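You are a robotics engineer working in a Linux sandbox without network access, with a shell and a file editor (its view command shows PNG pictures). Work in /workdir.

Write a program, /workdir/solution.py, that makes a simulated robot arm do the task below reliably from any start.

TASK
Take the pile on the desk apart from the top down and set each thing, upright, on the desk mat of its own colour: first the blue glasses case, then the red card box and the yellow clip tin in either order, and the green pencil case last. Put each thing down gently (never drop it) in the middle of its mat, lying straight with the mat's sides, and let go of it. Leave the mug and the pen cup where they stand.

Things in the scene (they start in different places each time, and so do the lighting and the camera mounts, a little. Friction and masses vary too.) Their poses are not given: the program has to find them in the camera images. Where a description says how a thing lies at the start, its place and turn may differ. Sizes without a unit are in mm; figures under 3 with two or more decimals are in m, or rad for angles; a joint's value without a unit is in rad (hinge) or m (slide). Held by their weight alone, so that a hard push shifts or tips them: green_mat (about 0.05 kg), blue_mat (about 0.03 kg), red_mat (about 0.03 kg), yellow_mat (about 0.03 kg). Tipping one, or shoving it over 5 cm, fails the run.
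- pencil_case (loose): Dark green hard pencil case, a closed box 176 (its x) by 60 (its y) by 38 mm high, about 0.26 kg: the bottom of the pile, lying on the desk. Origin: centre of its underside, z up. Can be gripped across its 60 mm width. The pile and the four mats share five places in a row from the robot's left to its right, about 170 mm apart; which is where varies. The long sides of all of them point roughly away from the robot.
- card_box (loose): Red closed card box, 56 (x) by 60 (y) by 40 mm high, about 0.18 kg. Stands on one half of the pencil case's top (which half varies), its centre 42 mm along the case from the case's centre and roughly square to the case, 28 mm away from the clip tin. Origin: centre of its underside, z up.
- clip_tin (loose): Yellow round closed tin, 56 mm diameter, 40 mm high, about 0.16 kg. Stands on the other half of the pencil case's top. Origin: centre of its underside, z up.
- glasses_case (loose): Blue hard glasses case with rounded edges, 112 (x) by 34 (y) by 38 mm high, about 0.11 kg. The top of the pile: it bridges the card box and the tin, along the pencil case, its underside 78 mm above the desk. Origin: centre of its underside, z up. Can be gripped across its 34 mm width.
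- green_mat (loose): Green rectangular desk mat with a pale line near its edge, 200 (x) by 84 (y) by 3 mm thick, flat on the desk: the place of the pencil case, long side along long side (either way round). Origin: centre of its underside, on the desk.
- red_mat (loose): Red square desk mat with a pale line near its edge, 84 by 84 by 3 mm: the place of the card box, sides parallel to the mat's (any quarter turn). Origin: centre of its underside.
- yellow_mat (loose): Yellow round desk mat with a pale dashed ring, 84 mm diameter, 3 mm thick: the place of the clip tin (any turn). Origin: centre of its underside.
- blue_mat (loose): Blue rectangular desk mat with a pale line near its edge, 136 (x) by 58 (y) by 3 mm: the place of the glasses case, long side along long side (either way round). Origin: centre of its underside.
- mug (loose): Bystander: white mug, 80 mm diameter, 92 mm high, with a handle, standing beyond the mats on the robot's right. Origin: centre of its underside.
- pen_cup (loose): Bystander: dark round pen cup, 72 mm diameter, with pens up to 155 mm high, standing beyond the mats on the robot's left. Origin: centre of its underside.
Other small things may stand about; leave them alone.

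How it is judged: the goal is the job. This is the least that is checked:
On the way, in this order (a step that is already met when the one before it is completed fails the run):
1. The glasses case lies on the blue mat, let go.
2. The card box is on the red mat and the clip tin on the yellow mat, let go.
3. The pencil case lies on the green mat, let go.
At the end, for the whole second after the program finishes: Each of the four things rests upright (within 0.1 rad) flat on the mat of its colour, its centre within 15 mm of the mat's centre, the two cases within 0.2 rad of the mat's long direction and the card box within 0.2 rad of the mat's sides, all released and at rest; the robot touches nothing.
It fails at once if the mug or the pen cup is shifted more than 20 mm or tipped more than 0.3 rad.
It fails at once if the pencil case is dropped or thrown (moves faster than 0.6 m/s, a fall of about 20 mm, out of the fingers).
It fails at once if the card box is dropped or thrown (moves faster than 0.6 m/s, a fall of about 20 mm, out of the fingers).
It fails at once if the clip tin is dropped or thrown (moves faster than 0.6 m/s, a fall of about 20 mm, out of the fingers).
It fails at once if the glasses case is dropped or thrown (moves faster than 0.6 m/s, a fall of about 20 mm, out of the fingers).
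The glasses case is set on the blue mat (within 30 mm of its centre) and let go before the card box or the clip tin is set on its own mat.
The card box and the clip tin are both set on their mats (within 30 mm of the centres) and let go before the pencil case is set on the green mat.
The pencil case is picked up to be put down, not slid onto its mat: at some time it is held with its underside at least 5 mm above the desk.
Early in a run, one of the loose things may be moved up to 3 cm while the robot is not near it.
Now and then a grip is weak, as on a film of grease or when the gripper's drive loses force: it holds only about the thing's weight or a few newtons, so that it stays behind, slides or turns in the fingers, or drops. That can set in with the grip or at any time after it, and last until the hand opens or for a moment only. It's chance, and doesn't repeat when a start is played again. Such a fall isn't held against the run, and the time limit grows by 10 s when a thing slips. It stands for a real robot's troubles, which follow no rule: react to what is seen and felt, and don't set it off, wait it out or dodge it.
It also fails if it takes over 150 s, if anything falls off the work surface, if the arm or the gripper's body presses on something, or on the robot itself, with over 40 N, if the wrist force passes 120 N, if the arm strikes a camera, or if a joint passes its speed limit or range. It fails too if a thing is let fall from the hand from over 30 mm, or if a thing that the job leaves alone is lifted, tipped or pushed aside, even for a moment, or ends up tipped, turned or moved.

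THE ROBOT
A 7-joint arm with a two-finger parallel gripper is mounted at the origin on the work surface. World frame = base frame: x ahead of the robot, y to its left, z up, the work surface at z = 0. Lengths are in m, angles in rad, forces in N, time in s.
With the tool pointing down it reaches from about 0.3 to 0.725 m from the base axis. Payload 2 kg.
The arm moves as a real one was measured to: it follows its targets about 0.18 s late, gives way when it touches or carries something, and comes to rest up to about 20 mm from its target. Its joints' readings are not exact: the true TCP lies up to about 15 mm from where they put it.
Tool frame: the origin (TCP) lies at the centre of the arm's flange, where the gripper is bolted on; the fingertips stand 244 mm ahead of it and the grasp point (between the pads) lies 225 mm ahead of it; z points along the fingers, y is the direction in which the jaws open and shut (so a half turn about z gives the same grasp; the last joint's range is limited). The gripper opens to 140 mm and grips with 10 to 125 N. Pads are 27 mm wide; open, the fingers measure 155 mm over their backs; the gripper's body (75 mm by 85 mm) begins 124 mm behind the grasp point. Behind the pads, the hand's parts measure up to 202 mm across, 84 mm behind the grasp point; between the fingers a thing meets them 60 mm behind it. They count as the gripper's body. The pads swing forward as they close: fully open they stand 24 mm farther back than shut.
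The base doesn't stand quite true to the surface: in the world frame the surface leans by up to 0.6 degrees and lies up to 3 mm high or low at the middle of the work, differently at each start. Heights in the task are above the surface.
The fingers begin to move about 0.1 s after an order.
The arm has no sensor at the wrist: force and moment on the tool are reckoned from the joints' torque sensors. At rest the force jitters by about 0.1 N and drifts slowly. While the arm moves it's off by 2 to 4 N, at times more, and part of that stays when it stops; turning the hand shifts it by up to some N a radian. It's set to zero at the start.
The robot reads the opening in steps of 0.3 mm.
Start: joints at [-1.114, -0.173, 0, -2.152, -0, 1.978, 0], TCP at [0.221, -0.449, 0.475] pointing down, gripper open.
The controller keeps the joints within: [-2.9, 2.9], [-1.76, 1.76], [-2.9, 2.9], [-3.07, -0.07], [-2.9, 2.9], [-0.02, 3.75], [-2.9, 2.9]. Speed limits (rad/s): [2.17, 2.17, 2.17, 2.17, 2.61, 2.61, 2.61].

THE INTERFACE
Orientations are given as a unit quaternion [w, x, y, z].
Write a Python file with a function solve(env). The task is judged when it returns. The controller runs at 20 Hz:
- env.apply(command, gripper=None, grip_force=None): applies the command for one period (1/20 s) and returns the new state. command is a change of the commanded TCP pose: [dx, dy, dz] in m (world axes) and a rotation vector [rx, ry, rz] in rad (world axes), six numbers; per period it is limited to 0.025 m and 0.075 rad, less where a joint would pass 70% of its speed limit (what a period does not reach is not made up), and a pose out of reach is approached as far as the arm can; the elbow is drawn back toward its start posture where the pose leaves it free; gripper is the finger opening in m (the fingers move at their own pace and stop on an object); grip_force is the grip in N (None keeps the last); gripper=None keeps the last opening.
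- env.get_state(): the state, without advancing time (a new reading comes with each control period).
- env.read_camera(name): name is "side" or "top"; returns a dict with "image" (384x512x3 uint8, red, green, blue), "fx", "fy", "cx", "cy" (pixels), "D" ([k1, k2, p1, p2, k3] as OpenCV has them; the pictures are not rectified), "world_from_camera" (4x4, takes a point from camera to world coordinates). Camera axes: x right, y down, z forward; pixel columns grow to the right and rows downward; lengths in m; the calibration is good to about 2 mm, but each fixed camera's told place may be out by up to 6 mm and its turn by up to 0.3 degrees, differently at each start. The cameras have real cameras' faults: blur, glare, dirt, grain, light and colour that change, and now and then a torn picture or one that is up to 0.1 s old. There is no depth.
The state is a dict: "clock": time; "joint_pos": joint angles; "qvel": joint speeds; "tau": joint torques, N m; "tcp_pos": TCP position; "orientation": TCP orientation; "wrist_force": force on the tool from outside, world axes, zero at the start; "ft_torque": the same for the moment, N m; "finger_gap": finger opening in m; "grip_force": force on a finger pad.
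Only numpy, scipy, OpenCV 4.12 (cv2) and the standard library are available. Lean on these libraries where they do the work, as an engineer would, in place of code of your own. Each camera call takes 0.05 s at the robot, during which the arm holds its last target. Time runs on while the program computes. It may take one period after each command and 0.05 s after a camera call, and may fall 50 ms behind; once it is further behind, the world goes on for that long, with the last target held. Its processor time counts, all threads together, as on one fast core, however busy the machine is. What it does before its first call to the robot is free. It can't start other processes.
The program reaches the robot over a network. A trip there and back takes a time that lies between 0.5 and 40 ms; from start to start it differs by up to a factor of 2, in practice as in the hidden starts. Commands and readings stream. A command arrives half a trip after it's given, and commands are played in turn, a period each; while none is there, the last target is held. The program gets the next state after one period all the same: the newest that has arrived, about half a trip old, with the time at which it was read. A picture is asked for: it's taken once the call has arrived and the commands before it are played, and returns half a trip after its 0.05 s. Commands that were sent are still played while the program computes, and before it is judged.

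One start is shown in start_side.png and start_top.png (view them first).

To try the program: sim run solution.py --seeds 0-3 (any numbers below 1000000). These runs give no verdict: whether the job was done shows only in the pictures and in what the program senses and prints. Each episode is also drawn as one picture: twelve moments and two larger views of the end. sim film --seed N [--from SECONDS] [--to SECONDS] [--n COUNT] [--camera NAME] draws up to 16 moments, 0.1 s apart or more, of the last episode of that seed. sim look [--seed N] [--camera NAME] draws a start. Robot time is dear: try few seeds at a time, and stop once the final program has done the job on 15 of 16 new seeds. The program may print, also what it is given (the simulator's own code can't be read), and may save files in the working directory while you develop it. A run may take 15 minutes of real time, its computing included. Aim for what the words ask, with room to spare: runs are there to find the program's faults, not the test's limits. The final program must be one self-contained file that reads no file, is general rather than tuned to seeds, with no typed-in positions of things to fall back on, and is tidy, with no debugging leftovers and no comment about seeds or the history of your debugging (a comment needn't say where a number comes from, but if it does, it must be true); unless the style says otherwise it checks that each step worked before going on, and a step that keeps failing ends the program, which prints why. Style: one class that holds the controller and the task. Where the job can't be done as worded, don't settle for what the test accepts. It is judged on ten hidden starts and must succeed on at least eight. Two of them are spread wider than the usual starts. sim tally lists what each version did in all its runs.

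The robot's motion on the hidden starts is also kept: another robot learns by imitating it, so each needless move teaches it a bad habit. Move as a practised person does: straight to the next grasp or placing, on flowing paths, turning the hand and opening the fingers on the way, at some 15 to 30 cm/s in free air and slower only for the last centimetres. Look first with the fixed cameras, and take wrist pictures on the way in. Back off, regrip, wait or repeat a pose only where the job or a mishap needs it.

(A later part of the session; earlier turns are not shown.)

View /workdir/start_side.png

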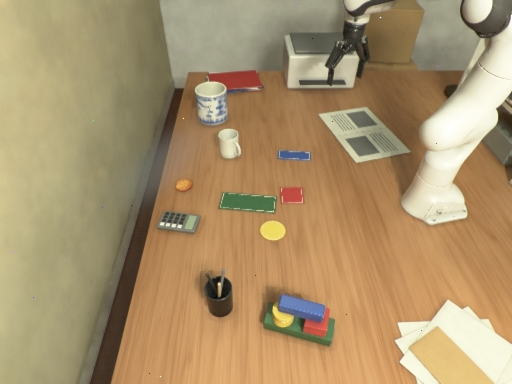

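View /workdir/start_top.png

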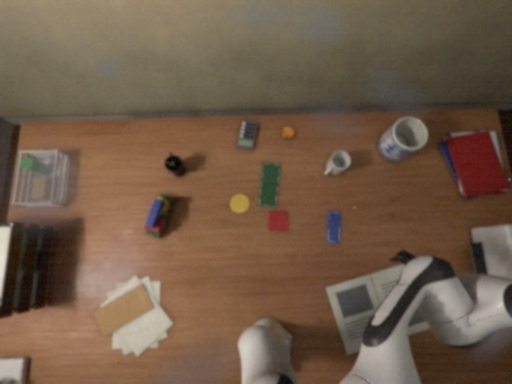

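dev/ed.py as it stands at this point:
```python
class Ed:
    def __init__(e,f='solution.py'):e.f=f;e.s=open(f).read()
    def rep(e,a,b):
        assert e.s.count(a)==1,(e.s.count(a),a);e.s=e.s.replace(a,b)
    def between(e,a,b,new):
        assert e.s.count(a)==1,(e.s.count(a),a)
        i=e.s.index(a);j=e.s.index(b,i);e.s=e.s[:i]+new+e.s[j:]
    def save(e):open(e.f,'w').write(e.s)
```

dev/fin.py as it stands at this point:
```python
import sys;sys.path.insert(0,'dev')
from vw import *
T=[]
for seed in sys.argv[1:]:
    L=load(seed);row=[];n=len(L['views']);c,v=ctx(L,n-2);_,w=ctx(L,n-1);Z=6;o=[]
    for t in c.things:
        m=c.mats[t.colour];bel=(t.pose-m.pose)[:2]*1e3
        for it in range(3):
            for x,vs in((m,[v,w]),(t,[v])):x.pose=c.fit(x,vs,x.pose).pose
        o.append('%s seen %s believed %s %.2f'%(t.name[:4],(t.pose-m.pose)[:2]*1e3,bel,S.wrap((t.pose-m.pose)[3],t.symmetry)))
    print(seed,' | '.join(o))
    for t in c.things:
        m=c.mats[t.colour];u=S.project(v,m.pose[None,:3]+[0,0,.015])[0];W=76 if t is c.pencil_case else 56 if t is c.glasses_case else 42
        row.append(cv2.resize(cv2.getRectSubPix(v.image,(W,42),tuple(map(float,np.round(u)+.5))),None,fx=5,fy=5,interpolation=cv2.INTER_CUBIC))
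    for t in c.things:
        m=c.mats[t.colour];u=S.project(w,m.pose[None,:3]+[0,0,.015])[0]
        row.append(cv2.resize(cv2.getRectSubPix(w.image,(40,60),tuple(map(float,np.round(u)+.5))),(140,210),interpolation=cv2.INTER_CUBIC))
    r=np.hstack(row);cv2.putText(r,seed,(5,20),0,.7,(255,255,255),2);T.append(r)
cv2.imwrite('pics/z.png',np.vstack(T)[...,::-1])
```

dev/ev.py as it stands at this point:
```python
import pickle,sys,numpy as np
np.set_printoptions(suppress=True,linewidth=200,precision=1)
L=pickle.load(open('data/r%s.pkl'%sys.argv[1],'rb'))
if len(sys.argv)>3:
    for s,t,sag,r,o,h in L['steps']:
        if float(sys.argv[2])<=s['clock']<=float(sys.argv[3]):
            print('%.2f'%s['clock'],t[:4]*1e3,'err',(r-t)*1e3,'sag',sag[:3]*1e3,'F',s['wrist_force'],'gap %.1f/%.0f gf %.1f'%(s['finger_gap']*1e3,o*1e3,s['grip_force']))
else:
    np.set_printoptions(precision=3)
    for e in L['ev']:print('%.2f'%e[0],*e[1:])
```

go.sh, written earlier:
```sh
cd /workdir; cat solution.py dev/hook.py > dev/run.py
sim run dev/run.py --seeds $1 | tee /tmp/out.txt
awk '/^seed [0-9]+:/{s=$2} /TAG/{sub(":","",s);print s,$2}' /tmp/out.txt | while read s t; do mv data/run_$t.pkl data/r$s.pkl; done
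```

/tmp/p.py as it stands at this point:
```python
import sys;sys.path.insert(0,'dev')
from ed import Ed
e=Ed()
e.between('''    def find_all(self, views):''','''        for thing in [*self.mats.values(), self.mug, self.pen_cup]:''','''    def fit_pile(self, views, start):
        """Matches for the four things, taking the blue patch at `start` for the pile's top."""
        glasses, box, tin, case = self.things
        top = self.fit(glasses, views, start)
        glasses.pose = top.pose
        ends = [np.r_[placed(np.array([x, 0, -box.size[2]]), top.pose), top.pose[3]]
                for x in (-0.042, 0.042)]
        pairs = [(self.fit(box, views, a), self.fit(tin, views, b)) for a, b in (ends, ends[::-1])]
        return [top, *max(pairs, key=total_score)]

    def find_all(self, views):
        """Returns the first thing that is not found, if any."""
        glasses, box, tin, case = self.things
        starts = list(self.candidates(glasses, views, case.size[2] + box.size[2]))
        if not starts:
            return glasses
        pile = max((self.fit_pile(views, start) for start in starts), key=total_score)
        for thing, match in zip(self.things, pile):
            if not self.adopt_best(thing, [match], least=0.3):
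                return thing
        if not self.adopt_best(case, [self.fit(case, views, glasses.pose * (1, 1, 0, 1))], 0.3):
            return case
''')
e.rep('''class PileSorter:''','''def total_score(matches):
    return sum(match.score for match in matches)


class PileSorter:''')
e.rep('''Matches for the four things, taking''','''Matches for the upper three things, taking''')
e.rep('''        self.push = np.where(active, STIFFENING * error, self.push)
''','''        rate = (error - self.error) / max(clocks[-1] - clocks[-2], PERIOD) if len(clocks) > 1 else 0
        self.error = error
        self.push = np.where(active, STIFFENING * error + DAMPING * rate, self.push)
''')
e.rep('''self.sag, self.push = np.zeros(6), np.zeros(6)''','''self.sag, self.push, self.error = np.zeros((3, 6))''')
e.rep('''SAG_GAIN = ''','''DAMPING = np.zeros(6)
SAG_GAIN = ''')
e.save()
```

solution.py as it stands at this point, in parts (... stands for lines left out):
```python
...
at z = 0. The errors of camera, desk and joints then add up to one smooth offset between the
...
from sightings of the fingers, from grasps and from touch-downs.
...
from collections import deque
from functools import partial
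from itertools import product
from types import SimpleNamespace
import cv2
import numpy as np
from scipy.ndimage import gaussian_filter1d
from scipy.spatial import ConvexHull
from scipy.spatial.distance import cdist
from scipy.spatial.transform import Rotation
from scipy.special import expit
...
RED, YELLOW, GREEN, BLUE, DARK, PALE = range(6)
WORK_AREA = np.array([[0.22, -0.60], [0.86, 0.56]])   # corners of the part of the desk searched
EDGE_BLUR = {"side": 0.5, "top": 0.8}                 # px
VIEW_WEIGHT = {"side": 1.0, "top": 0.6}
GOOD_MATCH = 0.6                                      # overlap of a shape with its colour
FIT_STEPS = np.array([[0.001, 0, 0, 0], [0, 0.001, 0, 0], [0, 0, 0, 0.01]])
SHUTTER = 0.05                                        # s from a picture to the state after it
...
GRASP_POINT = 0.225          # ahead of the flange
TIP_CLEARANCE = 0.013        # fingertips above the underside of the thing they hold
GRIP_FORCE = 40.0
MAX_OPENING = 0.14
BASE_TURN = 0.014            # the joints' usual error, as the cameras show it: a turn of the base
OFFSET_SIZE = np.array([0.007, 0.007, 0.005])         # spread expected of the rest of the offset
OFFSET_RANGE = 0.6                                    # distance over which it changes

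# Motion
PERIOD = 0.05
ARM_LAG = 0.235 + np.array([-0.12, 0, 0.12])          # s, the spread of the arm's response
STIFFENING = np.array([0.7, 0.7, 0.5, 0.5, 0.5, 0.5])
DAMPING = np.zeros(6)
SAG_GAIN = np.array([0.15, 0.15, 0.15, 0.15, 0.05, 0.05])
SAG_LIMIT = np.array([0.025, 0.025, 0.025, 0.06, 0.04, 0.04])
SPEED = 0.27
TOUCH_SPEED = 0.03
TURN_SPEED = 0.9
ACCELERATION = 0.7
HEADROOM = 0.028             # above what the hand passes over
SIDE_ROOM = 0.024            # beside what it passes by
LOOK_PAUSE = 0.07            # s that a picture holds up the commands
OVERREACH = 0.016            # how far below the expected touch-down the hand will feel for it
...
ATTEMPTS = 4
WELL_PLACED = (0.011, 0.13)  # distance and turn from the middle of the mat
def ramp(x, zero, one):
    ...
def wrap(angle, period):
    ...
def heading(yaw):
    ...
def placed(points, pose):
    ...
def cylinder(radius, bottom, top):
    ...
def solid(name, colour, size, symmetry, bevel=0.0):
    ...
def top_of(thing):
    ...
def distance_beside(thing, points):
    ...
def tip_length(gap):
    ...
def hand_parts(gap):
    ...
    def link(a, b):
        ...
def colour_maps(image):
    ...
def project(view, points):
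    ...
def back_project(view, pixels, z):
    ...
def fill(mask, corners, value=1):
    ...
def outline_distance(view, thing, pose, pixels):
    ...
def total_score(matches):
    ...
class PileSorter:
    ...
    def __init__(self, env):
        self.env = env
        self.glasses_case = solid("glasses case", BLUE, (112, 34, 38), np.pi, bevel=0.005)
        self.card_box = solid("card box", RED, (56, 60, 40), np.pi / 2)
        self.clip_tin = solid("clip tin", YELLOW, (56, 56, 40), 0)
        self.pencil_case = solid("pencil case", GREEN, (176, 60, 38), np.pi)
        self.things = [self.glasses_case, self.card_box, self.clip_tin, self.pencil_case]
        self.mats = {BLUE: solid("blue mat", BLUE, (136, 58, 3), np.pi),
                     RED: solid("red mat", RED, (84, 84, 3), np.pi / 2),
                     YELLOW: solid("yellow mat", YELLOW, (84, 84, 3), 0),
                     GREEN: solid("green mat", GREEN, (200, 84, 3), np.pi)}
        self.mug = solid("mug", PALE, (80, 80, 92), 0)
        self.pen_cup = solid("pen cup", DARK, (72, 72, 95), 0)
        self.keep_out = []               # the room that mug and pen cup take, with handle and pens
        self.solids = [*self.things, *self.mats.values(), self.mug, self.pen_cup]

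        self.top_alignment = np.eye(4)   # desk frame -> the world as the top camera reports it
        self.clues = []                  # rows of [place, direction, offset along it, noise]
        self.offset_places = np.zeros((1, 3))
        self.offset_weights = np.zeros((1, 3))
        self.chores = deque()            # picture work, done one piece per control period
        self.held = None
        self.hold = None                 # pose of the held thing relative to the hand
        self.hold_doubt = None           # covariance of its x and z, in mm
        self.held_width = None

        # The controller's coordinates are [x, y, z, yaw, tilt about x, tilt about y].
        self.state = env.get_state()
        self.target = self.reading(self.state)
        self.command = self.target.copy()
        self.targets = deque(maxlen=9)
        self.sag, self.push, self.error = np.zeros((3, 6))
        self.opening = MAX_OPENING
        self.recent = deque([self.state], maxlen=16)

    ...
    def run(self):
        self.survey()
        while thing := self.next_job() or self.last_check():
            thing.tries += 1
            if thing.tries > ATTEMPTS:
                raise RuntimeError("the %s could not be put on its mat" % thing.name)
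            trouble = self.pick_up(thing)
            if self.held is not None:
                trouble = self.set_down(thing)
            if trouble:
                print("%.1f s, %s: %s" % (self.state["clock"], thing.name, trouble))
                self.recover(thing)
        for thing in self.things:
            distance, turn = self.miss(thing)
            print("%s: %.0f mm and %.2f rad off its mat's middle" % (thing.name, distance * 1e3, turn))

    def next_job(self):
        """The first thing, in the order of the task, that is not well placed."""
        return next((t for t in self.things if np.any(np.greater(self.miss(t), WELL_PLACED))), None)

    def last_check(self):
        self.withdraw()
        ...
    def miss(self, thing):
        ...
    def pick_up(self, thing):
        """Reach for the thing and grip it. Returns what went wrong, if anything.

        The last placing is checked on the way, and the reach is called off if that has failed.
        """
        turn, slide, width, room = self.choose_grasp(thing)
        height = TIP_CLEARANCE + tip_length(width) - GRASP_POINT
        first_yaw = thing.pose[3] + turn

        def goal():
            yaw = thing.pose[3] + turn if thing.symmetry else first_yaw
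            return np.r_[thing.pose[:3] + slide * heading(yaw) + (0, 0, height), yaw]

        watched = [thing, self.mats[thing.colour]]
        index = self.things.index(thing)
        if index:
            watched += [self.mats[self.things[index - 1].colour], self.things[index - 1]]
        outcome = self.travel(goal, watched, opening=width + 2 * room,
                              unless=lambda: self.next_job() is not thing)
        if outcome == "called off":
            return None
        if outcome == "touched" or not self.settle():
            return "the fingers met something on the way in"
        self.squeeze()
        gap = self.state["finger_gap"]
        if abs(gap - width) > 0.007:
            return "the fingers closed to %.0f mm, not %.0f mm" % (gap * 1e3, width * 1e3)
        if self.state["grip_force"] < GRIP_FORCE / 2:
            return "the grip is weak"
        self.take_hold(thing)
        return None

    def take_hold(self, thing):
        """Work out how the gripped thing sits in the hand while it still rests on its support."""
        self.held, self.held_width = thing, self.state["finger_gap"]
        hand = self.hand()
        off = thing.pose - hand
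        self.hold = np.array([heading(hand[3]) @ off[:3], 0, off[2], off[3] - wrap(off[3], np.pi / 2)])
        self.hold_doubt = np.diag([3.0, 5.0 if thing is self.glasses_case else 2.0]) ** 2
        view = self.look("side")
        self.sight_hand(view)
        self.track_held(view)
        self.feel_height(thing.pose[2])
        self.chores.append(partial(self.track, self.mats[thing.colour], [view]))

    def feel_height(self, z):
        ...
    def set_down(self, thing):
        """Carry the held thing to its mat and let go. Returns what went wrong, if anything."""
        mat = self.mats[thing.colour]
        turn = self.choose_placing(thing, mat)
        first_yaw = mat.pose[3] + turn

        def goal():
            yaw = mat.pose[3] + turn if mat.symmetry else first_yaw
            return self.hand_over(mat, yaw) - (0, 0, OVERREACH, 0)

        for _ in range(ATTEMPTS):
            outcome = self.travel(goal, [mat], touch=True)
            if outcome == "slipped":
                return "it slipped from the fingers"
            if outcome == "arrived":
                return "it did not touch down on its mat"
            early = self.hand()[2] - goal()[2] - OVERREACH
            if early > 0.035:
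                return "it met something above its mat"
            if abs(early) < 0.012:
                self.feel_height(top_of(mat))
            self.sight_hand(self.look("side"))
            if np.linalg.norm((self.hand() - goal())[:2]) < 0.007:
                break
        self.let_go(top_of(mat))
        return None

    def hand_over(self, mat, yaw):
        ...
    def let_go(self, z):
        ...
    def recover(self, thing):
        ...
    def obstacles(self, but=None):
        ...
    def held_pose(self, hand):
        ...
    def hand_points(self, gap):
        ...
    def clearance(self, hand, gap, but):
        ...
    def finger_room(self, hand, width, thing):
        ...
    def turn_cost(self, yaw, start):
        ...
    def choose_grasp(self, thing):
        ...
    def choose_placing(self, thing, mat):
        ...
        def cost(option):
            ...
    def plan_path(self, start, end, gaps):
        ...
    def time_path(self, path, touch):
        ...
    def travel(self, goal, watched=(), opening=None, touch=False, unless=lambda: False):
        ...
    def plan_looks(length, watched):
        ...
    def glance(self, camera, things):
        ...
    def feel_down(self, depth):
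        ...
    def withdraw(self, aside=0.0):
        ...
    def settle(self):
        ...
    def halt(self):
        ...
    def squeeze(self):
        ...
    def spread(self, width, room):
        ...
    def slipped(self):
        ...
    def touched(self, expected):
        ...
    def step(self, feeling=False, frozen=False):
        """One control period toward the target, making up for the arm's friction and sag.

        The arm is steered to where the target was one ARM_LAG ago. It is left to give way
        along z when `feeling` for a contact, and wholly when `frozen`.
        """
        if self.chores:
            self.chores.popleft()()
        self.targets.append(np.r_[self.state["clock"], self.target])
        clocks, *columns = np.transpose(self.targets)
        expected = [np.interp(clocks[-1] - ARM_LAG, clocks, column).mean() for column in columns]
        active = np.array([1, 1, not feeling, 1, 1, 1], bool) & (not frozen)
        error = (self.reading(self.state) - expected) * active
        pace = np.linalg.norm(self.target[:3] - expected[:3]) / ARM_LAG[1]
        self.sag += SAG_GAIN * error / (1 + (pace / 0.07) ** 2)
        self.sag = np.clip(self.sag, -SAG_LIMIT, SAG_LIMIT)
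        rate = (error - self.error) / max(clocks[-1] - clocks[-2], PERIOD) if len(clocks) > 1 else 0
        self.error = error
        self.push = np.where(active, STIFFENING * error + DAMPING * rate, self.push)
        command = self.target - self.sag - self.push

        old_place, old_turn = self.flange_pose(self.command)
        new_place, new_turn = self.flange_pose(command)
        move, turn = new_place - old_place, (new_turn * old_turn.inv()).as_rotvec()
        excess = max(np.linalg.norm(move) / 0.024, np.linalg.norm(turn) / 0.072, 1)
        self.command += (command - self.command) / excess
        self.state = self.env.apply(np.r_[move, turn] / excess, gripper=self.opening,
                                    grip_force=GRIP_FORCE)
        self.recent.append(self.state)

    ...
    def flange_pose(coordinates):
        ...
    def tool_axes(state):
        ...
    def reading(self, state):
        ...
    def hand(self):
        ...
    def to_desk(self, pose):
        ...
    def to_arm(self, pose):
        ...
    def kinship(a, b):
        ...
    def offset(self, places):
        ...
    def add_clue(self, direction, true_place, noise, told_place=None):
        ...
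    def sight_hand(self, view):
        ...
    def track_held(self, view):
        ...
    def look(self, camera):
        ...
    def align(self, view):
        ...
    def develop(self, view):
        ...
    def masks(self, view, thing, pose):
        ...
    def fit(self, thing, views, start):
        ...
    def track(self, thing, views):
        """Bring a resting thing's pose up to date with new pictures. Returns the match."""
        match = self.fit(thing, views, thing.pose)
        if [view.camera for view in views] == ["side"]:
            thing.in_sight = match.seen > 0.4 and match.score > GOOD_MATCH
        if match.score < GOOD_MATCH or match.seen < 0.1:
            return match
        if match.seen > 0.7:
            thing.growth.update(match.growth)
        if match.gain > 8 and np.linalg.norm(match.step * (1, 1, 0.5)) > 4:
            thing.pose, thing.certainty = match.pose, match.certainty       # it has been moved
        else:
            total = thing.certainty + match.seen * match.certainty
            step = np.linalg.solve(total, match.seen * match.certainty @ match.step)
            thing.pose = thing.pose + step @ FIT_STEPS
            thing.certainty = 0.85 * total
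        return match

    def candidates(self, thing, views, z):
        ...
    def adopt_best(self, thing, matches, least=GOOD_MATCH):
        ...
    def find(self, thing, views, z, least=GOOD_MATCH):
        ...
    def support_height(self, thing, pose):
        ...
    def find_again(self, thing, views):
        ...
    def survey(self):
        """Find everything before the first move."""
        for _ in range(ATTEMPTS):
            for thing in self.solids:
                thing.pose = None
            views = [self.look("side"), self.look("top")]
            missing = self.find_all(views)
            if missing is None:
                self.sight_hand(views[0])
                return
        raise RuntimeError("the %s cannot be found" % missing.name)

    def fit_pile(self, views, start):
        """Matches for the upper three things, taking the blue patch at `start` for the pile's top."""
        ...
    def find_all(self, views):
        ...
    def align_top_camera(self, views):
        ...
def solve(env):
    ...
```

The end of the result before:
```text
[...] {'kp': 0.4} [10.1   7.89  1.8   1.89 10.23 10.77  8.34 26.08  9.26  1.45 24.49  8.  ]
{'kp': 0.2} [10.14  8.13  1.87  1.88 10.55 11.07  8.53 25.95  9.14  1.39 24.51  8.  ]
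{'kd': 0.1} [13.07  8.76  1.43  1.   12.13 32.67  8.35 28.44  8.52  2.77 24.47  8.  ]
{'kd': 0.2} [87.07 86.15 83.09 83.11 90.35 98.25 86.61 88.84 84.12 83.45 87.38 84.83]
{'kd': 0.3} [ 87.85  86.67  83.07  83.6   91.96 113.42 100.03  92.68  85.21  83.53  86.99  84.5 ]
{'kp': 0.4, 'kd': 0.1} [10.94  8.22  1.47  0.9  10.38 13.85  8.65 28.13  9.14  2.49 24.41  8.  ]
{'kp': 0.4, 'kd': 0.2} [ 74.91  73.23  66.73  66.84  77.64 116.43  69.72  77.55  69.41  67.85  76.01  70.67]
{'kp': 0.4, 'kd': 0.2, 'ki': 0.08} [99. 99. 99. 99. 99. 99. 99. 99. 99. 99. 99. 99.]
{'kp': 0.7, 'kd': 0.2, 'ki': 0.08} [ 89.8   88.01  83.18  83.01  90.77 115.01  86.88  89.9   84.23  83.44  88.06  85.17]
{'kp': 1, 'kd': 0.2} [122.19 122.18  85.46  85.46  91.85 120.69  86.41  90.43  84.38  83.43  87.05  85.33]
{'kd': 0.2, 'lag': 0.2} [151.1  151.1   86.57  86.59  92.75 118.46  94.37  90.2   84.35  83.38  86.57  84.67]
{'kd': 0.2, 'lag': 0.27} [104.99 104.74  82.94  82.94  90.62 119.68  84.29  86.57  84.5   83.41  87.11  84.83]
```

```bash
cd /workdir && cat dev/ident.py | head -50; python3 - <<'EOF'
import pickle,numpy as np
import matplotlib
EOF
```

```bash
cd /workdir && sed -i 's/^PA=np.load/S.BASE_TURN=0;PA=np.load/' dev/tune.py; OMP_NUM_THREADS=1 python3 dev/tune.py "[{},dict(kp=.4),dict(kp=.2),dict(kd=.04),dict(kp=.4,kd=.04),dict(kp=.4,kd=.07),dict(kp=.4,kd=.04,ki=.08),dict(kp=.4,kd=.04,lag=.2),dict(kp=.4,kd=.04,lag=.27),dict(kp=.4,kd=.04,ACCELERATION=.5)]"
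```

```text
import sys;sys.path.insert(0,'.')
import pickle,numpy as np,cv2,solution as S
from scipy.spatial.transform import Rotation as Ro
np.set_printoptions(precision=2,suppress=True,linewidth=200)
A=[0,0,0,.0825,-.0825,0,.088];Dd=[.333,0,.316,0,.384,0,.107];AL=np.array([0,-1,1,1,-1,1,1])*np.pi/2
def fk(q):
    T=np.eye(4);Z=[];O=[]
    for a,d,al,t in zip(A,Dd,AL,q):
        c,s,ca,sa=np.cos(t),np.sin(t),np.cos(al),np.sin(al)
        T=T@np.array([[c,-s,0,a],[s*ca,c*ca,-sa,-d*sa],[s*sa,c*sa,ca,d*ca],[0,0,0,1]]);Z.append(T[:3,2]);O.append(T[:3,3])
    Z=np.array(Z);O=np.array(O)
    return T,np.vstack([np.cross(Z,T[:3,3]-O).T,Z.T])
q0=np.array([-1.114,-.173,0,-2.152,0,1.978,0])
def ik(q,p,R,g=.0):
    for i in range(3):
        T,J=fk(q);e=np.r_[p-T[:3,3],(R*Ro.from_matrix(T[:3,:3]).inv()).as_rotvec()];Ji=np.linalg.pinv(J)
        q=q+Ji@e+(g if i==0 else 0)*(np.eye(7)-Ji@J)@((q0-q)*[0,0,1,0,0,0,0])
    return q
def data(name):
    if name=='exp1':
        log,_=pickle.load(open('data/exp1.pkl','rb'))
        st=[s for c,s in log];cm=[(c[:3],Ro.from_euler('xz',[np.pi,c[3]])) for c,s in log]
    else:
        L=pickle.load(open('data/r%s.pkl'%name,'rb'))['steps'];st=[l[0] for l in L]
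        F=S.PileSorter.flange_pose;c=L[0][3].copy();cm=[]
        for i,l in enumerate(L):
            n=l[1]-(L[i-1][2] if i else 0);a,b=F(c),F(n);ex=max(np.linalg.norm(a[0]-b[0])/.024,(a[1]*b[1].inv()).magnitude()/.072,1);c=c+(n-c)/ex;cm.append(F(c))
    return st,cm
if __name__=='__main__':
  for name in ('exp1','0'):
    st,cm=data(name);Q=np.array([s['joint_pos'] for s in st]);V=np.array([s['qvel'] for s in st]);t=np.array([s['clock'] for s in st])
    print(fk(Q[100])[0][:3,3]-st[100]['tcp_pos'],Q[::60,2])
    E=np.array([ik(q,*c)-q for q,c in zip(Q,cm)])
    im=np.full((1400,1900,3),255,np.uint8)
    for j in range(7):
        y=100+200*j;cv2.line(im,(0,y),(1900,y),(180,180,180))
        for k in(-50,50):cv2.line(im,(0,y+k),(1900,y+k),(230,230,230))
        x=t/t[-1]*1900;vq=np.gradient(Q[:,j],t);acc=np.gradient(vq,t)
        m=np.abs(vq)>.02;m[1:]&=np.diff(t)<.06;m[:-1]&=np.diff(t)<.06
        X=np.c_[vq,acc,np.sign(vq),np.ones(len(t))]
        co=np.linalg.lstsq(X[m],E[m,j],rcond=None)[0];print(name,j+1,co*1e3,'rms',np.std(X[m]@co-E[m,j])*1e3)
        cv2.polylines(im,[np.c_[x,y-np.clip(E[:,j]-co[0]*vq-co[1]*acc,-.02,.02)*5000].astype(np.int32)],False,(255,0,0))
        cv2.polylines(im,[np.c_[x,y-vq*150].astype(np.int32)],False,(0,0,255))
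    cv2.imwrite('pics/id_%s.png'%name,im)
Traceback (most recent call last):
  File "<stdin>", line 2, in <module>
ModuleNotFoundError: No module named 'matplotlib'
```

```text
entry lat, grasp lat, grasp z, under, place max lat, lat v, place lat, touch v, tilt, rough, T, legs
{} [ 5.17  2.66  1.78  2.    5.46 14.84  2.3  25.82  9.15  1.54 24.49  8.  ]
{'kp': 0.4} [ 5.47  2.24  1.8   1.9   5.35 10.78  2.85 26.08  9.24  1.45 24.51  8.  ]
{'kp': 0.2} [ 6.14  2.15  1.88  1.88  5.6  11.26  3.14 26.36  9.22  1.39 24.53  8.  ]
{'kd': 0.04} [ 5.13  1.86  1.68  1.43  4.62  8.71  2.26 26.21  8.97  1.89 24.47  8.  ]
{'kp': 0.4, 'kd': 0.04} [ 5.51  1.81  1.71  1.39  4.94  8.28  2.53 26.46  9.12  1.8  24.52  8.  ]
{'kp': 0.4, 'kd': 0.07} [ 5.8   1.78  1.63  1.1   4.89  9.39  2.56 26.79  9.2   2.11 24.51  8.  ]
{'kp': 0.4, 'kd': 0.04, 'ki': 0.08} [ 5.74  1.83  1.65  1.12  5.41  6.56  3.58 26.    9.18  1.79 24.44  8.  ]
{'kp': 0.4, 'kd': 0.04, 'lag': 0.2} [ 5.68  2.47  2.05  2.38  4.66  8.17  2.36 26.2   9.25  1.57 24.34  8.  ]
{'kp': 0.4, 'kd': 0.04, 'lag': 0.27} [ 6.61  1.74  2.    1.23  5.58  9.04  3.   26.25  9.08  1.7  24.78  8.  ]
{'kp': 0.4, 'kd': 0.04, 'ACCELERATION': 0.5} [ 5.15  1.79  1.82  1.39  4.78  8.21  2.55 26.18  9.39  1.66 25.78  8.  ]
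```

```bash
cd /workdir && cat > /tmp/p.py <<'EOF'
import sys;sys.path.insert(0,'dev')
from ed import Ed
e=Ed()
e.between('STIFFENING = ','SAG_GAIN = ','''STIFFENING = np.array([0.55, 0.55, 0.5, 0.5, 0.5, 0.5])
DAMPING = np.array([0.04, 0.04, 0.02, 0, 0, 0])       # s
''')
e.between('''        error = (self.reading(self.state) - expected) * active''','''        command = self.target - self.sag''','''        error = self.reading(self.state) - expected
        rate = (error - self.error) / max(clocks[-1] - clocks[-2], PERIOD)
        pace = np.linalg.norm(self.target[:3] - expected[:3]) / ARM_LAG[1]
        self.error = error
        self.sag += active * SAG_GAIN * error / (1 + (pace / 0.07) ** 2)
        self.sag = np.clip(self.sag, -SAG_LIMIT, SAG_LIMIT)
        self.push = np.where(active, STIFFENING * error + DAMPING * rate, self.push)
''')
e.rep('''self.targets = deque(maxlen=9)''','''self.targets = deque([np.r_[self.state["clock"], self.target]], maxlen=9)''')
e.rep('''        match = self.fit(thing, views, thing.pose)
        if [view''','''        if thing in self.things and self.miss(thing)[0] < 0.03:
            # Seen from above, a thing merges with the mat of its own colour.
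            views = [view for view in views if view.camera == "side"]
        match = self.fit(thing, views, thing.pose)
        if [view''')
e.rep('match.gain > 8','match.gain > 12')
# regrip in place, seat a tilted thing
e.between('''        self.squeeze()
        gap =''','''    def take_hold''','''        for _ in range(ATTEMPTS):
            self.squeeze()
            gap = self.state["finger_gap"]
            if abs(gap - width) > 0.007:
                return "the fingers closed to %.0f mm, not %.0f mm" % (gap * 1e3, width * 1e3)
            if self.state["grip_force"] > GRIP_FORCE / 2:
                self.take_hold(thing)
                return None
            self.report(thing, "the grip is weak")
            self.spread(width, 0.008)
        return "the grip stays weak"

''')
e.rep('''                print("%.1f s, %s: %s" % (self.state["clock"], thing.name, trouble))
''','''                self.report(thing, trouble)
''')
e.rep('''    def next_job(self):''','''    def report(self, thing, news):
        print("%.1f s, %s: %s" % (self.state["clock"], thing.name, news))

    def next_job(self):''')
e.rep('''            print("%s: %.0f mm and %.2f rad off its mat's middle" % (thing.name, distance * 1e3, turn))''','''            self.report(thing, "on its mat, %.0f mm and %.2f rad off" % (distance * 1e3, turn))''')
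e.save()
EOF
python3 /tmp/p.py; bash dev/go.sh 1,14,21,20; python3 dev/fin.py 1 14 21 20
```

```text
seed 1: ran (32.85 s, 0.7 s of it while the program computed)
  peaks (forces smoothed over 0.04 s; joint_speed as a share of its limit): {'wrist_N': 7.44, 'joint_speed': 0.37}
  printed:
    26.6 s, glasses case: on its mat, 2 mm and 0.01 rad off
    26.6 s, card box: on its mat, 2 mm and 0.01 rad off
    26.6 s, clip tin: on its mat, 2 mm and 0.00 rad off
    26.6 s, pencil case: on its mat, 2 mm and 0.00 rad off
    TAG 3348919
seed 14: ran (32.28 s, 0.72 s of it while the program computed)
  peaks (forces smoothed over 0.04 s; joint_speed as a share of its limit): {'wrist_N': 7.74, 'joint_speed': 0.37}
  printed:
    27.6 s, glasses case: on its mat, 1 mm and 0.00 rad off
    27.6 s, card box: on its mat, 2 mm and 0.01 rad off
    27.6 s, clip tin: on its mat, 3 mm and 0.00 rad off
    27.6 s, pencil case: on its mat, 2 mm and 0.00 rad off
    TAG 3503907
seed 21: ran (30.77 s, 0.47 s of it while the program computed)
  peaks (forces smoothed over 0.04 s; joint_speed as a share of its limit): {'wrist_N': 8.11, 'joint_speed': 0.41}
  printed:
    25.7 s, glasses case: on its mat, 1 mm and 0.01 rad off
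    25.7 s, card box: on its mat, 3 mm and 0.01 rad off
    25.7 s, clip tin: on its mat, 2 mm and 0.00 rad off
    25.7 s, pencil case: on its mat, 1 mm and 0.00 rad off
    TAG 3674032
seed 20: ran (29.52 s, 0.82 s of it while the program computed)
  peaks (forces smoothed over 0.04 s; joint_speed as a share of its limit): {'wrist_N': 6.71, 'joint_speed': 0.39}
  printed:
    24.3 s, glasses case: on its mat, 1 mm and 0.00 rad off
    24.3 s, card box: on its mat, 2 mm and 0.00 rad off
    24.3 s, clip tin: on its mat, 2 mm and 0.00 rad off
    24.3 s, pencil case: on its mat, 1 mm and 0.00 rad off
    TAG 3499499
seed 1 drawn, picture: /workdir/pics/film_38_1.png
seed 14 drawn, picture: /workdir/pics/film_38_14.png
seed 20 drawn, picture: /workdir/pics/film_38_20.png
seed 21 drawn, picture: /workdir/pics/film_38_21.png
4 run
1 glas seen [ 0.2 -1.9] believed [-0.8 -1.5] 0.03 | card seen [ 0.3 -0.2] believed [-1.5  1.6] 0.01 | clip seen [1.1 4.4] believed [2.1 0.8] 0.00 | penc seen [3. 5.] believed [1.7 1.2] -0.01
14 glas seen [-0.4 -2.4] believed [-0.8 -0.2] 0.04 | card seen [-0.4 -3.5] believed [-1.7 -1. ] -0.13 | clip seen [2.2 1.1] believed [2.9 0.5] 0.00 | penc seen [-0.1  0. ] believed [-0.6  1.9] -0.01
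21 glas seen [3.2 0. ] believed [1.1 0.2] 0.07 | card seen [0.2 1. ] believed [2.7 1.1] 0.07 | clip seen [6.5 0.8] believed [-0.2  2.4] 0.00 | penc seen [0.6 2.2] believed [0.5 0.9] -0.01
20 glas seen [ 0.1 -3. ] believed [ 1.  -1.1] -0.02 | card seen [ 1.7 -1.6] believed [ 1.7 -0.3] 0.02 | clip seen [4.4 2.2] believed [ 1.4 -1.5] 0.00 | penc seen [ 3.6 -1.7] believed [ 0.6 -0.1] -0.02
```

View /workdir/pics/z.png

View /workdir/pics/film_38_14.png

```bash
cd /workdir && python3 dev/ev.py 14 | grep -v "clue hand"
```

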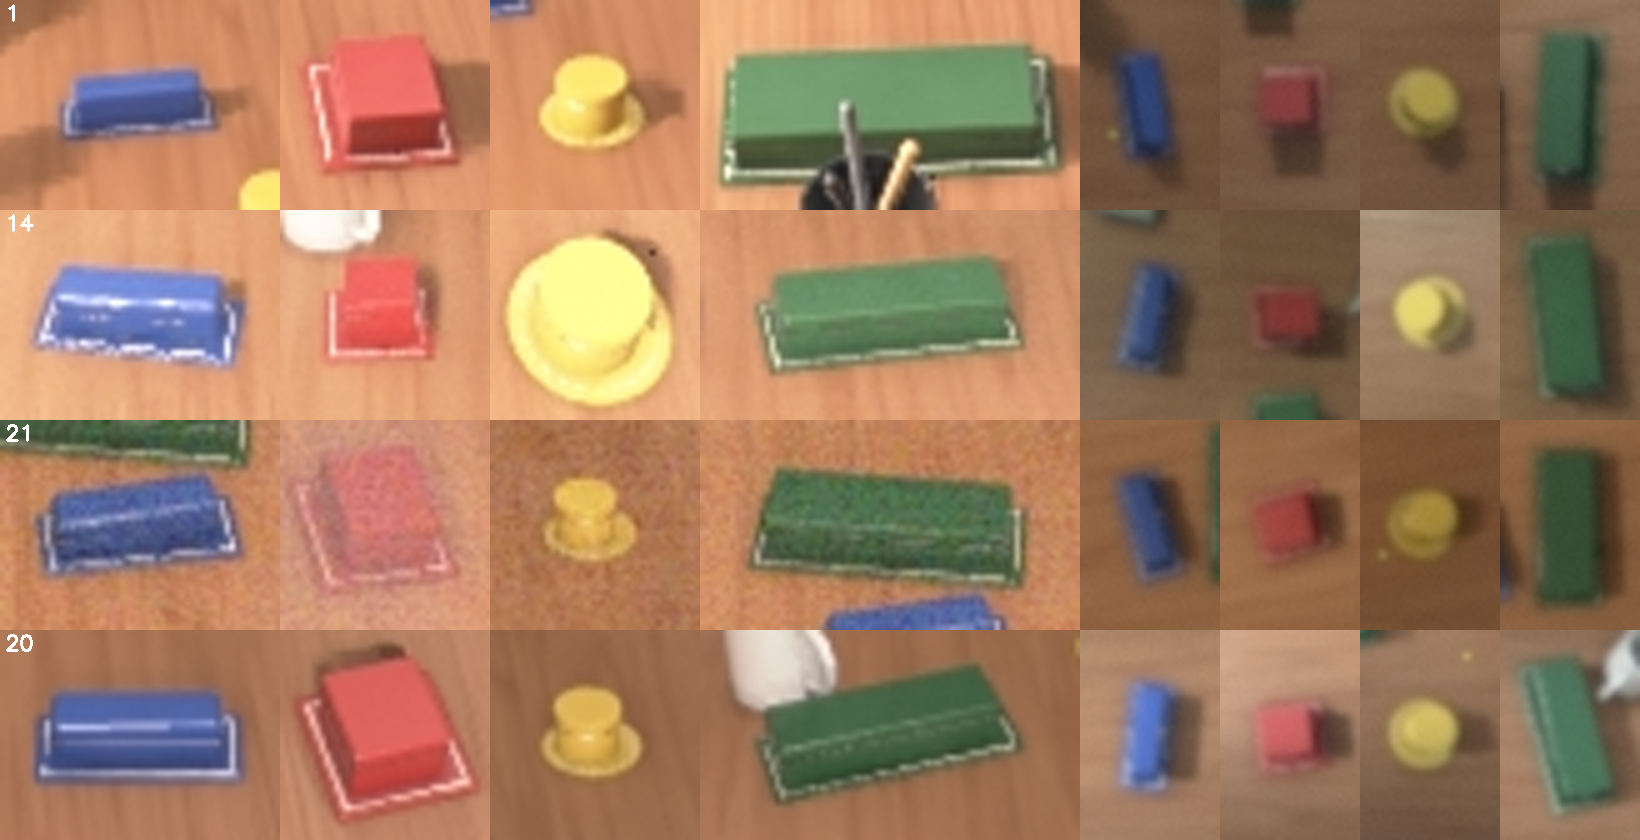

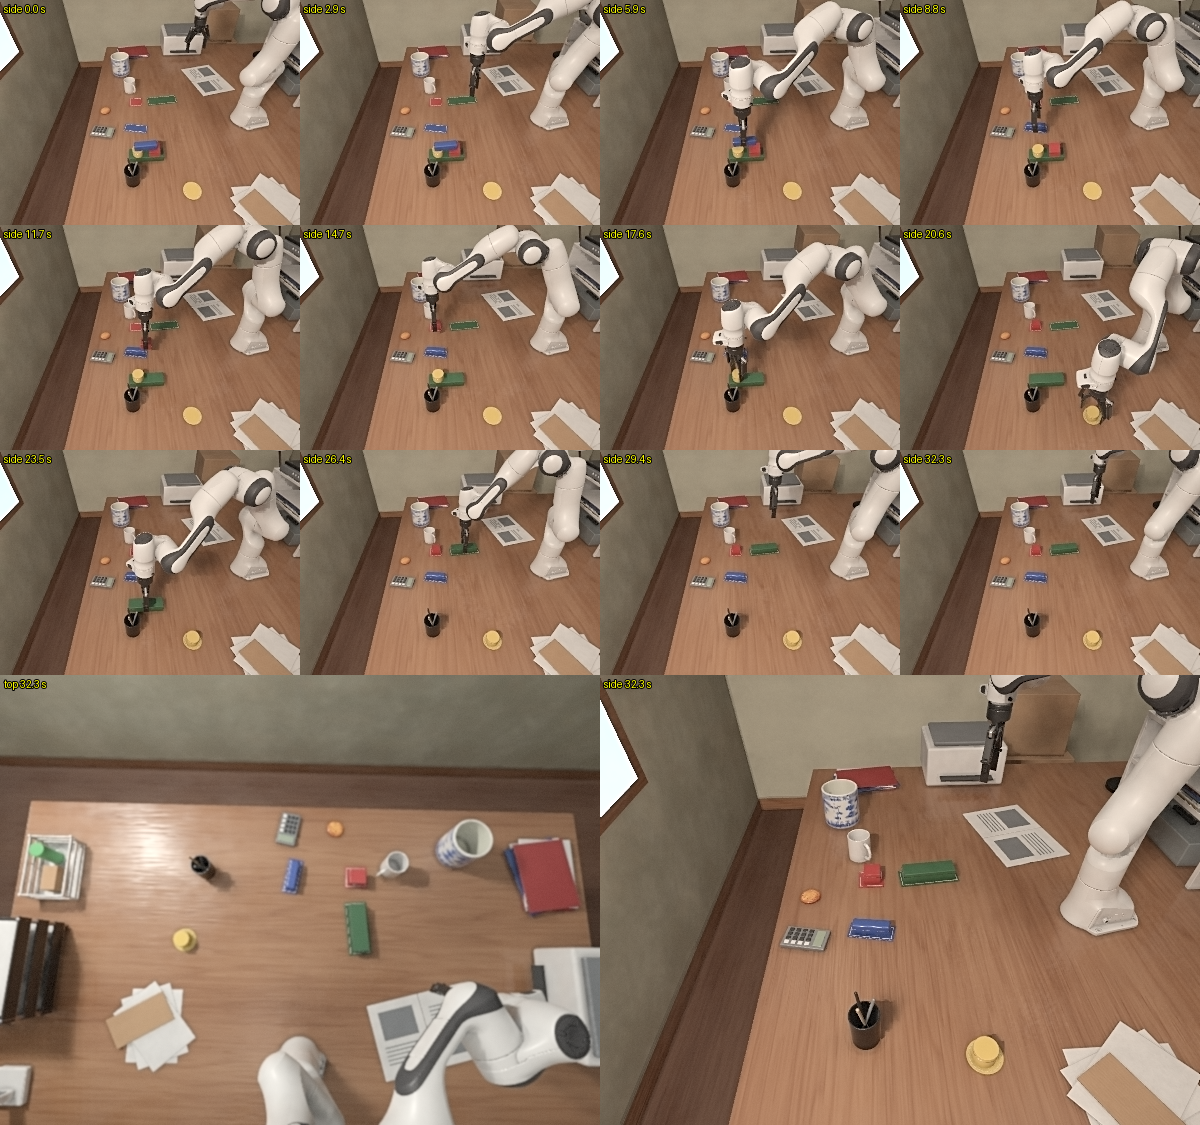

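```text
0.16 track blue mat 0 step [0.4 0.  0.1] score 0.88 seen 0.96 gain 0 [0.2 0.  0.  0.6] side
0.16 travel [0.61  0.245 0.109 0.06 ]
3.03 track glasses case 2 step [-0.2 -0.1 -0.4] score 0.90 seen 1.00 gain 0 [-0.1 -0.1  0.  -1.8] side
3.15 track blue mat 2 step [0.2 0.1 0.1] score 0.87 seen 0.97 gain 0 [0.1 0.  0.  0.3] side
3.94 track glasses case 3 step [-0.2 -0.  -0.2] score 0.90 seen 1.00 gain 0 [-0.1 -0.   0.  -0.9] side
3.99 track blue mat 3 step [0.2 0.1 0.1] score 0.87 seen 0.97 gain 0 [0.1 0.  0.  0.3] side
4.42 track glasses case 4 step [-0.1  0.4 -1.4] score 0.88 seen 0.87 gain 1 [-0.   0.1  0.  -3. ] side
4.88 end arrived [2.4 0.3 3.8 5. ]
5.36 inhand 5 [-0.5  2.   2. ] score 0.89 seen 0.74 [ -5.4   0.  -32.5  -0. ] [1.3 1.7]
5.36 clue FEEL [0. 0. 1.] innov 2.8 sd 1.8 [-0.2  6.5  3.7]
5.36 HOLD glasses case [ -5.4   0.  -32.5  -0. ] gap 32.6 f 38.9 score 0.89 seen 0.74
5.36 travel [ 0.667  0.036  0.019 -0.196]
5.36 track blue mat 5 step [-0.3  0.2  0. ] score 0.87 seen 0.56 gain 0 [-0.   0.   0.   0.2] side
6.20 track blue mat 6 step [-0.1 -0.2  0.8] score 0.85 seen 0.45 gain 0 [-0.   0.   0.   0.6] side
6.25 inhand 6 [-0.5  0.4  1.6] score 0.87 seen 0.53 [ -5.6   0.  -32.7  -0. ] [1.1 1.4]
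6.68 track blue mat 7 step [ 0.2  0.3 -0.3] score 0.80 seen 0.52 gain 0 [ 0.   0.   0.  -0.4] side
6.73 inhand 7 [-1.3 -2.8  4.8] score 0.84 seen 0.30 [ -5.6   0.  -32.7  -0. ] [1.1 1.4]
7.63 end touched [-0.7  0.6 15.1 -3.5]
7.63 clue FEEL [0. 0. 1.] innov 0.9 sd 1.6 [3.3 8.3 3.4]
7.92 LETGO glasses case [-0.9  0.8  3.  -3.2]
7.92 travel [ 0.565  0.241  0.066 -0.081]
8.91 track card box 9 step [0.8 0.6 3.6] score 0.90 seen 0.97 gain 3 [ 0.6  0.4  0.  26.9] side
8.96 track red mat 9 step [-1.  -1.3  2.6] score 0.00 seen 0.05 gain 1 [0. 0. 0. 0.] side
9.01 track blue mat 9 step [-0.2  0.3 -0.9] score 0.78 seen 0.42 gain 0 [-0.   0.   0.  -0.9] side
9.06 track glasses case 9 step [ 0.2 -1.8  4. ] score 0.81 seen 0.24 gain 1 [ 0.  -0.2  0.   1.6] side
9.44 track card box 10 step [-0.7  0.2 -1.3] score 0.87 seen 0.65 gain 1 [-0.2  0.   0.  -2.6] side
9.89 end arrived [ 1.4 -0.6  7.3  7.3]
10.38 inhand 11 [ 1.  -2.5  4.9] score 0.82 seen 0.63 [ -1.1   0.  -27.5  -0. ] [1.2 1.8]
10.38 clue FEEL [0. 0. 1.] innov -0.4 sd 1.9 [0.4 7.  3.4]
10.38 HOLD card box [ -1.1   0.  -27.5  -0. ] gap 58.9 f 41.9 score 0.82 seen 0.63
10.38 travel [ 0.66  -0.209  0.014 -0.035]
10.38 track red mat 11 step [ 0.6 -1.8  2.4] score 0.77 seen 0.50 gain 1 [ 0.1 -0.2  0.   0.2] side
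11.37 track red mat 12 step [-0.  -0.1  0.7] score 0.76 seen 0.65 gain 0 [-0. -0.  0.  2.] side
11.42 inhand 12 [ 1.7 -0.9  3.3] score 0.81 seen 0.65 [ -0.2   0.  -27.2  -0. ] [1.  1.6]
11.81 track red mat 13 step [ 2.7 -0.4  3.8] score 0.80 seen 1.00 gain 4 [ 0.4 -0.1  0.   8.5] top
12.19 track red mat 14 step [-0.  -0.3 -0.4] score 0.80 seen 0.58 gain 0 [-0.  -0.1  0.  -0.9] side
12.24 inhand 14 [-0.3 -0.1 -0.1] score 0.64 seen 0.57 [ -0.3   0.  -27.2  -0. ] [1.  1.6]
12.62 track red mat 15 step [-0.5 -3.4  4.3] score 0.68 seen 0.35 gain 1 [-0.1 -0.1  0.   0.8] side
12.68 inhand 15 [ 1.2  7.9 -0.8] score 0.54 seen 0.27 [ -0.3   0.  -27.2  -0. ] [1.  1.6]
13.43 end touched [-1.8  1.3 16.8 -4.8]
13.43 clue FEEL [0. 0. 1.] innov -0.8 sd 1.7 [6.  8.4 1.5]
13.72 LETGO card box [-1.7 -0.7  3.  -5.3]
13.72 travel [0.65  0.247 0.067 0.703]
15.00 track clip tin 17 step [-0.9 -2.8  7.6] score 0.92 seen 1.00 gain 18 [-0.9 -2.8  0.  76.3] side
15.05 track yellow mat 17 step [-0.1  0.   1.7] score 0.95 seen 1.00 gain 0 [-0.   0.   0.   8.2] side
15.10 track red mat 17 step [-0.3  3.1  4.6] score 0.42 seen 0.32 gain 0 [0. 0. 0. 0.] side
15.15 track card box 17 step [ 2.5  3.1 -2. ] score 0.50 seen 0.11 gain 1 [0. 0. 0. 0.] side
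15.79 track clip tin 18 step [-0.1 -0.2  1.3] score 0.92 seen 1.00 gain 2 [-0.  -0.1  0.   6.6] side
15.91 track yellow mat 18 step [ 0.1  0.1 -0.3] score 0.96 seen 1.00 gain 0 [ 0.   0.   0.  -1.1] side
15.96 track red mat 18 step [0. 0. 0.] score 0.00 seen 0.00 gain 0 [0. 0. 0. 0.] side
16.01 track card box 18 step [0. 0. 0.] score 0.00 seen 0.00 gain 0 [0. 0. 0. 0.] side
16.39 track clip tin 19 step [ 0.5  0.5 -0. ] score 0.93 seen 0.86 gain 0 [0.1 0.1 0.  3.5] side
16.84 end arrived [ 0.2 -4.   7.3 11.1]
17.32 inhand 20 [1.4 1.5 0.4] score 0.91 seen 0.27 [ -2.6   0.  -29.5   0. ] [3. 2.]
17.32 clue FEEL [0. 0. 1.] innov 0.2 sd 2.1 [-0.9  7.8  3.7]
17.32 HOLD clip tin [ -2.6   0.  -29.5   0. ] gap 54.4 f 40.8 score 0.91 seen 0.27
17.32 travel [0.411 0.438 0.017 0.713]
17.32 track yellow mat 20 step [0.1 0.  0. ] score 0.96 seen 1.00 gain 0 [0.  0.  0.  0.2] side
18.42 track yellow mat 21 step [0.1 0.  0.8] score 0.96 seen 1.00 gain 0 [0.  0.  0.  2.1] side
18.47 inhand 21 [ 0.  -1.2 -3. ] score 0.94 seen 0.30 [ -3.    0.  -29.3   0. ] [2.1 2. ]
18.90 track yellow mat 22 step [0.1 0.6 0.5] score 0.96 seen 0.70 gain 1 [0.  0.1 0.  0.6] side
18.95 inhand 22 [-1.7  0.5  1.5] score 0.94 seen 0.28 [ -3.    0.  -29.3   0. ] [2.1 2. ]
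20.00 end touched [ 1.7 -0.7 11.7 -2.2]
20.00 clue FEEL [0. 0. 1.] innov 4.3 sd 2.1 [-2.7  6.1  5.5]
20.29 LETGO clip tin [  3.3  -0.    3.  717.9]
20.29 travel [0.609 0.242 0.028 0.026]
20.93 track pencil case 24 step [-0.4  0.4 -1.5] score 0.97 seen 0.89 gain 4 [ -0.2   0.3   0.  -11. ] side
20.98 track green mat 24 step [-14.    4.9  -0.1] score 0.96 seen 0.85 gain 103 [-14.    4.9   0.   -0.6] side
21.02 track yellow mat 24 step [-0.3 -0.4  0.7] score 0.92 seen 0.55 gain 2 [-0.  -0.   0.   0.2] side
21.07 track clip tin 24 step [-1.6  1.3 -0.5] score 0.91 seen 0.21 gain 2 [-0.2  0.2  0.  -0. ] side
21.76 track pencil case 25 step [0.9 0.1 0.2] score 0.96 seen 0.77 gain 1 [0.3 0.  0.  0.7] side
21.81 track green mat 25 step [-1.3 -1.4  1. ] score 0.75 seen 0.15 gain 1 [-0.1 -0.   0.  -0. ] side
21.86 track yellow mat 25 step [ 0.4  0.1 -0.5] score 0.91 seen 0.72 gain 3 [ 0.1 -0.   0.  -1.1] side
21.91 track clip tin 25 step [-1.   0.7 -0.3] score 0.92 seen 0.22 gain 0 [-0.1  0.1  0.  -0. ] side
22.25 track pencil case 26 step [ 0.1  0.2 -0.1] score 0.96 seen 0.72 gain 0 [ 0.   0.1  0.  -0.3] side
22.70 end arrived [-3.2 -1.6  7.4 -8.4]
23.13 inhand 27 [ 0.7 -0.5  0.7] score 0.96 seen 0.72 [ -1.2   0.  -28.3   0. ] [1.3 1.4]
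23.13 clue FEEL [0. 0. 1.] innov -0.3 sd 1.6 [0.4 7.7 4. ]
23.13 HOLD pencil case [ -1.2   0.  -28.3   0. ] gap 58.6 f 42.5 score 0.96 seen 0.72
23.13 travel [ 0.469 -0.213  0.015  0.093]
23.13 track green mat 27 step [0. 0. 0.] score 0.00 seen 0.00 gain 0 [0. 0. 0. 0.] side
24.07 track green mat 28 step [ 3.5 -0.3  1.2] score 0.93 seen 0.20 gain 1 [ 0.1 -0.   0.   0.3] side
24.12 inhand 28 [ 0.1 -1.3  0.6] score 0.95 seen 0.79 [ -1.1   0.  -27.6   0. ] [1.  1.1]
24.51 track green mat 29 step [-1.4  0.4 -0.1] score 0.95 seen 0.86 gain 2 [-0.4  0.2  0.  -0.2] top
24.89 track green mat 30 step [ 0.8 -0.3 -0.3] score 0.95 seen 0.38 gain 1 [ 0.2 -0.   0.  -0.1] side
24.94 inhand 30 [ 1.1 -1.2  0. ] score 0.96 seen 0.57 [ -0.8   0.  -27.2   0. ] [1.  1.1]
25.38 track green mat 31 step [ 0.4 -0.3  0. ] score 0.89 seen 0.30 gain 0 [ 0. -0.  0. -0.] side
25.43 inhand 31 [ 0.8 -2.7 -0.2] score 0.93 seen 0.30 [ -0.7   0.  -27.1   0. ] [1.2 1.2]
26.23 end touched [-0.8  0.7 14.  -1.5]
26.23 clue FEEL [0. 0. 1.] innov 2.0 sd 1.4 [6.9 6.2 2.6]
26.52 LETGO pencil case [-0.9  2.1  3.  -2.2]
26.52 travel [ 0.468 -0.212  0.116  0.093]
27.42 end arrived [ 4.9  0.5 -3.4 15.9]
27.59 track blue mat 33 step [ 0.1 -0.2 -0.2] score 0.80 seen 0.57 gain 0 [ 0.  -0.   0.  -0.3] top
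27.59 track red mat 33 step [0.6 2.4 5. ] score 0.67 seen 0.51 gain 2 [0.1 0.3 0.  9.6] top
27.59 track yellow mat 33 step [ 0.4  0.4 -2.4] score 0.90 seen 0.71 gain 2 [ 0.1  0.   0.  -3.7] top
27.59 track green mat 33 step [-0.8 -2.4  0.9] score 0.89 seen 0.19 gain 6 [-0.1 -0.1  0.   0.4] top
27.59 track glasses case 33 step [ 0.4 -2.9  4.2] score 0.86 seen 0.42 gain 5 [ 0.1 -0.8  0.   3.3] top
27.59 track card box 33 step [ 1.6 -0.4 -4.1] score 0.85 seen 0.35 gain 0 [ 0.1 -0.   0.   0. ] top
27.59 track clip tin 33 step [-0.4  1.   3.6] score 0.91 seen 0.21 gain 1 [-0.   0.2  0.   0.1] top
27.59 track pencil case 33 step [ 1.5 -2.2 -0.2] score 0.94 seen 0.33 gain 2 [ 0.2 -0.3  0.  -0.2] top
27.59 DONE
27.59 travel [ 0.471 -0.21   0.25   0.105]
28.69 end arrived [ 1.4  1.  -8.2  7.5]
28.69 travel [ 0.25 -0.42  0.27 -0.5 ]
30.64 end arrived [  7.1   7.7   2.6 -19.4]
```

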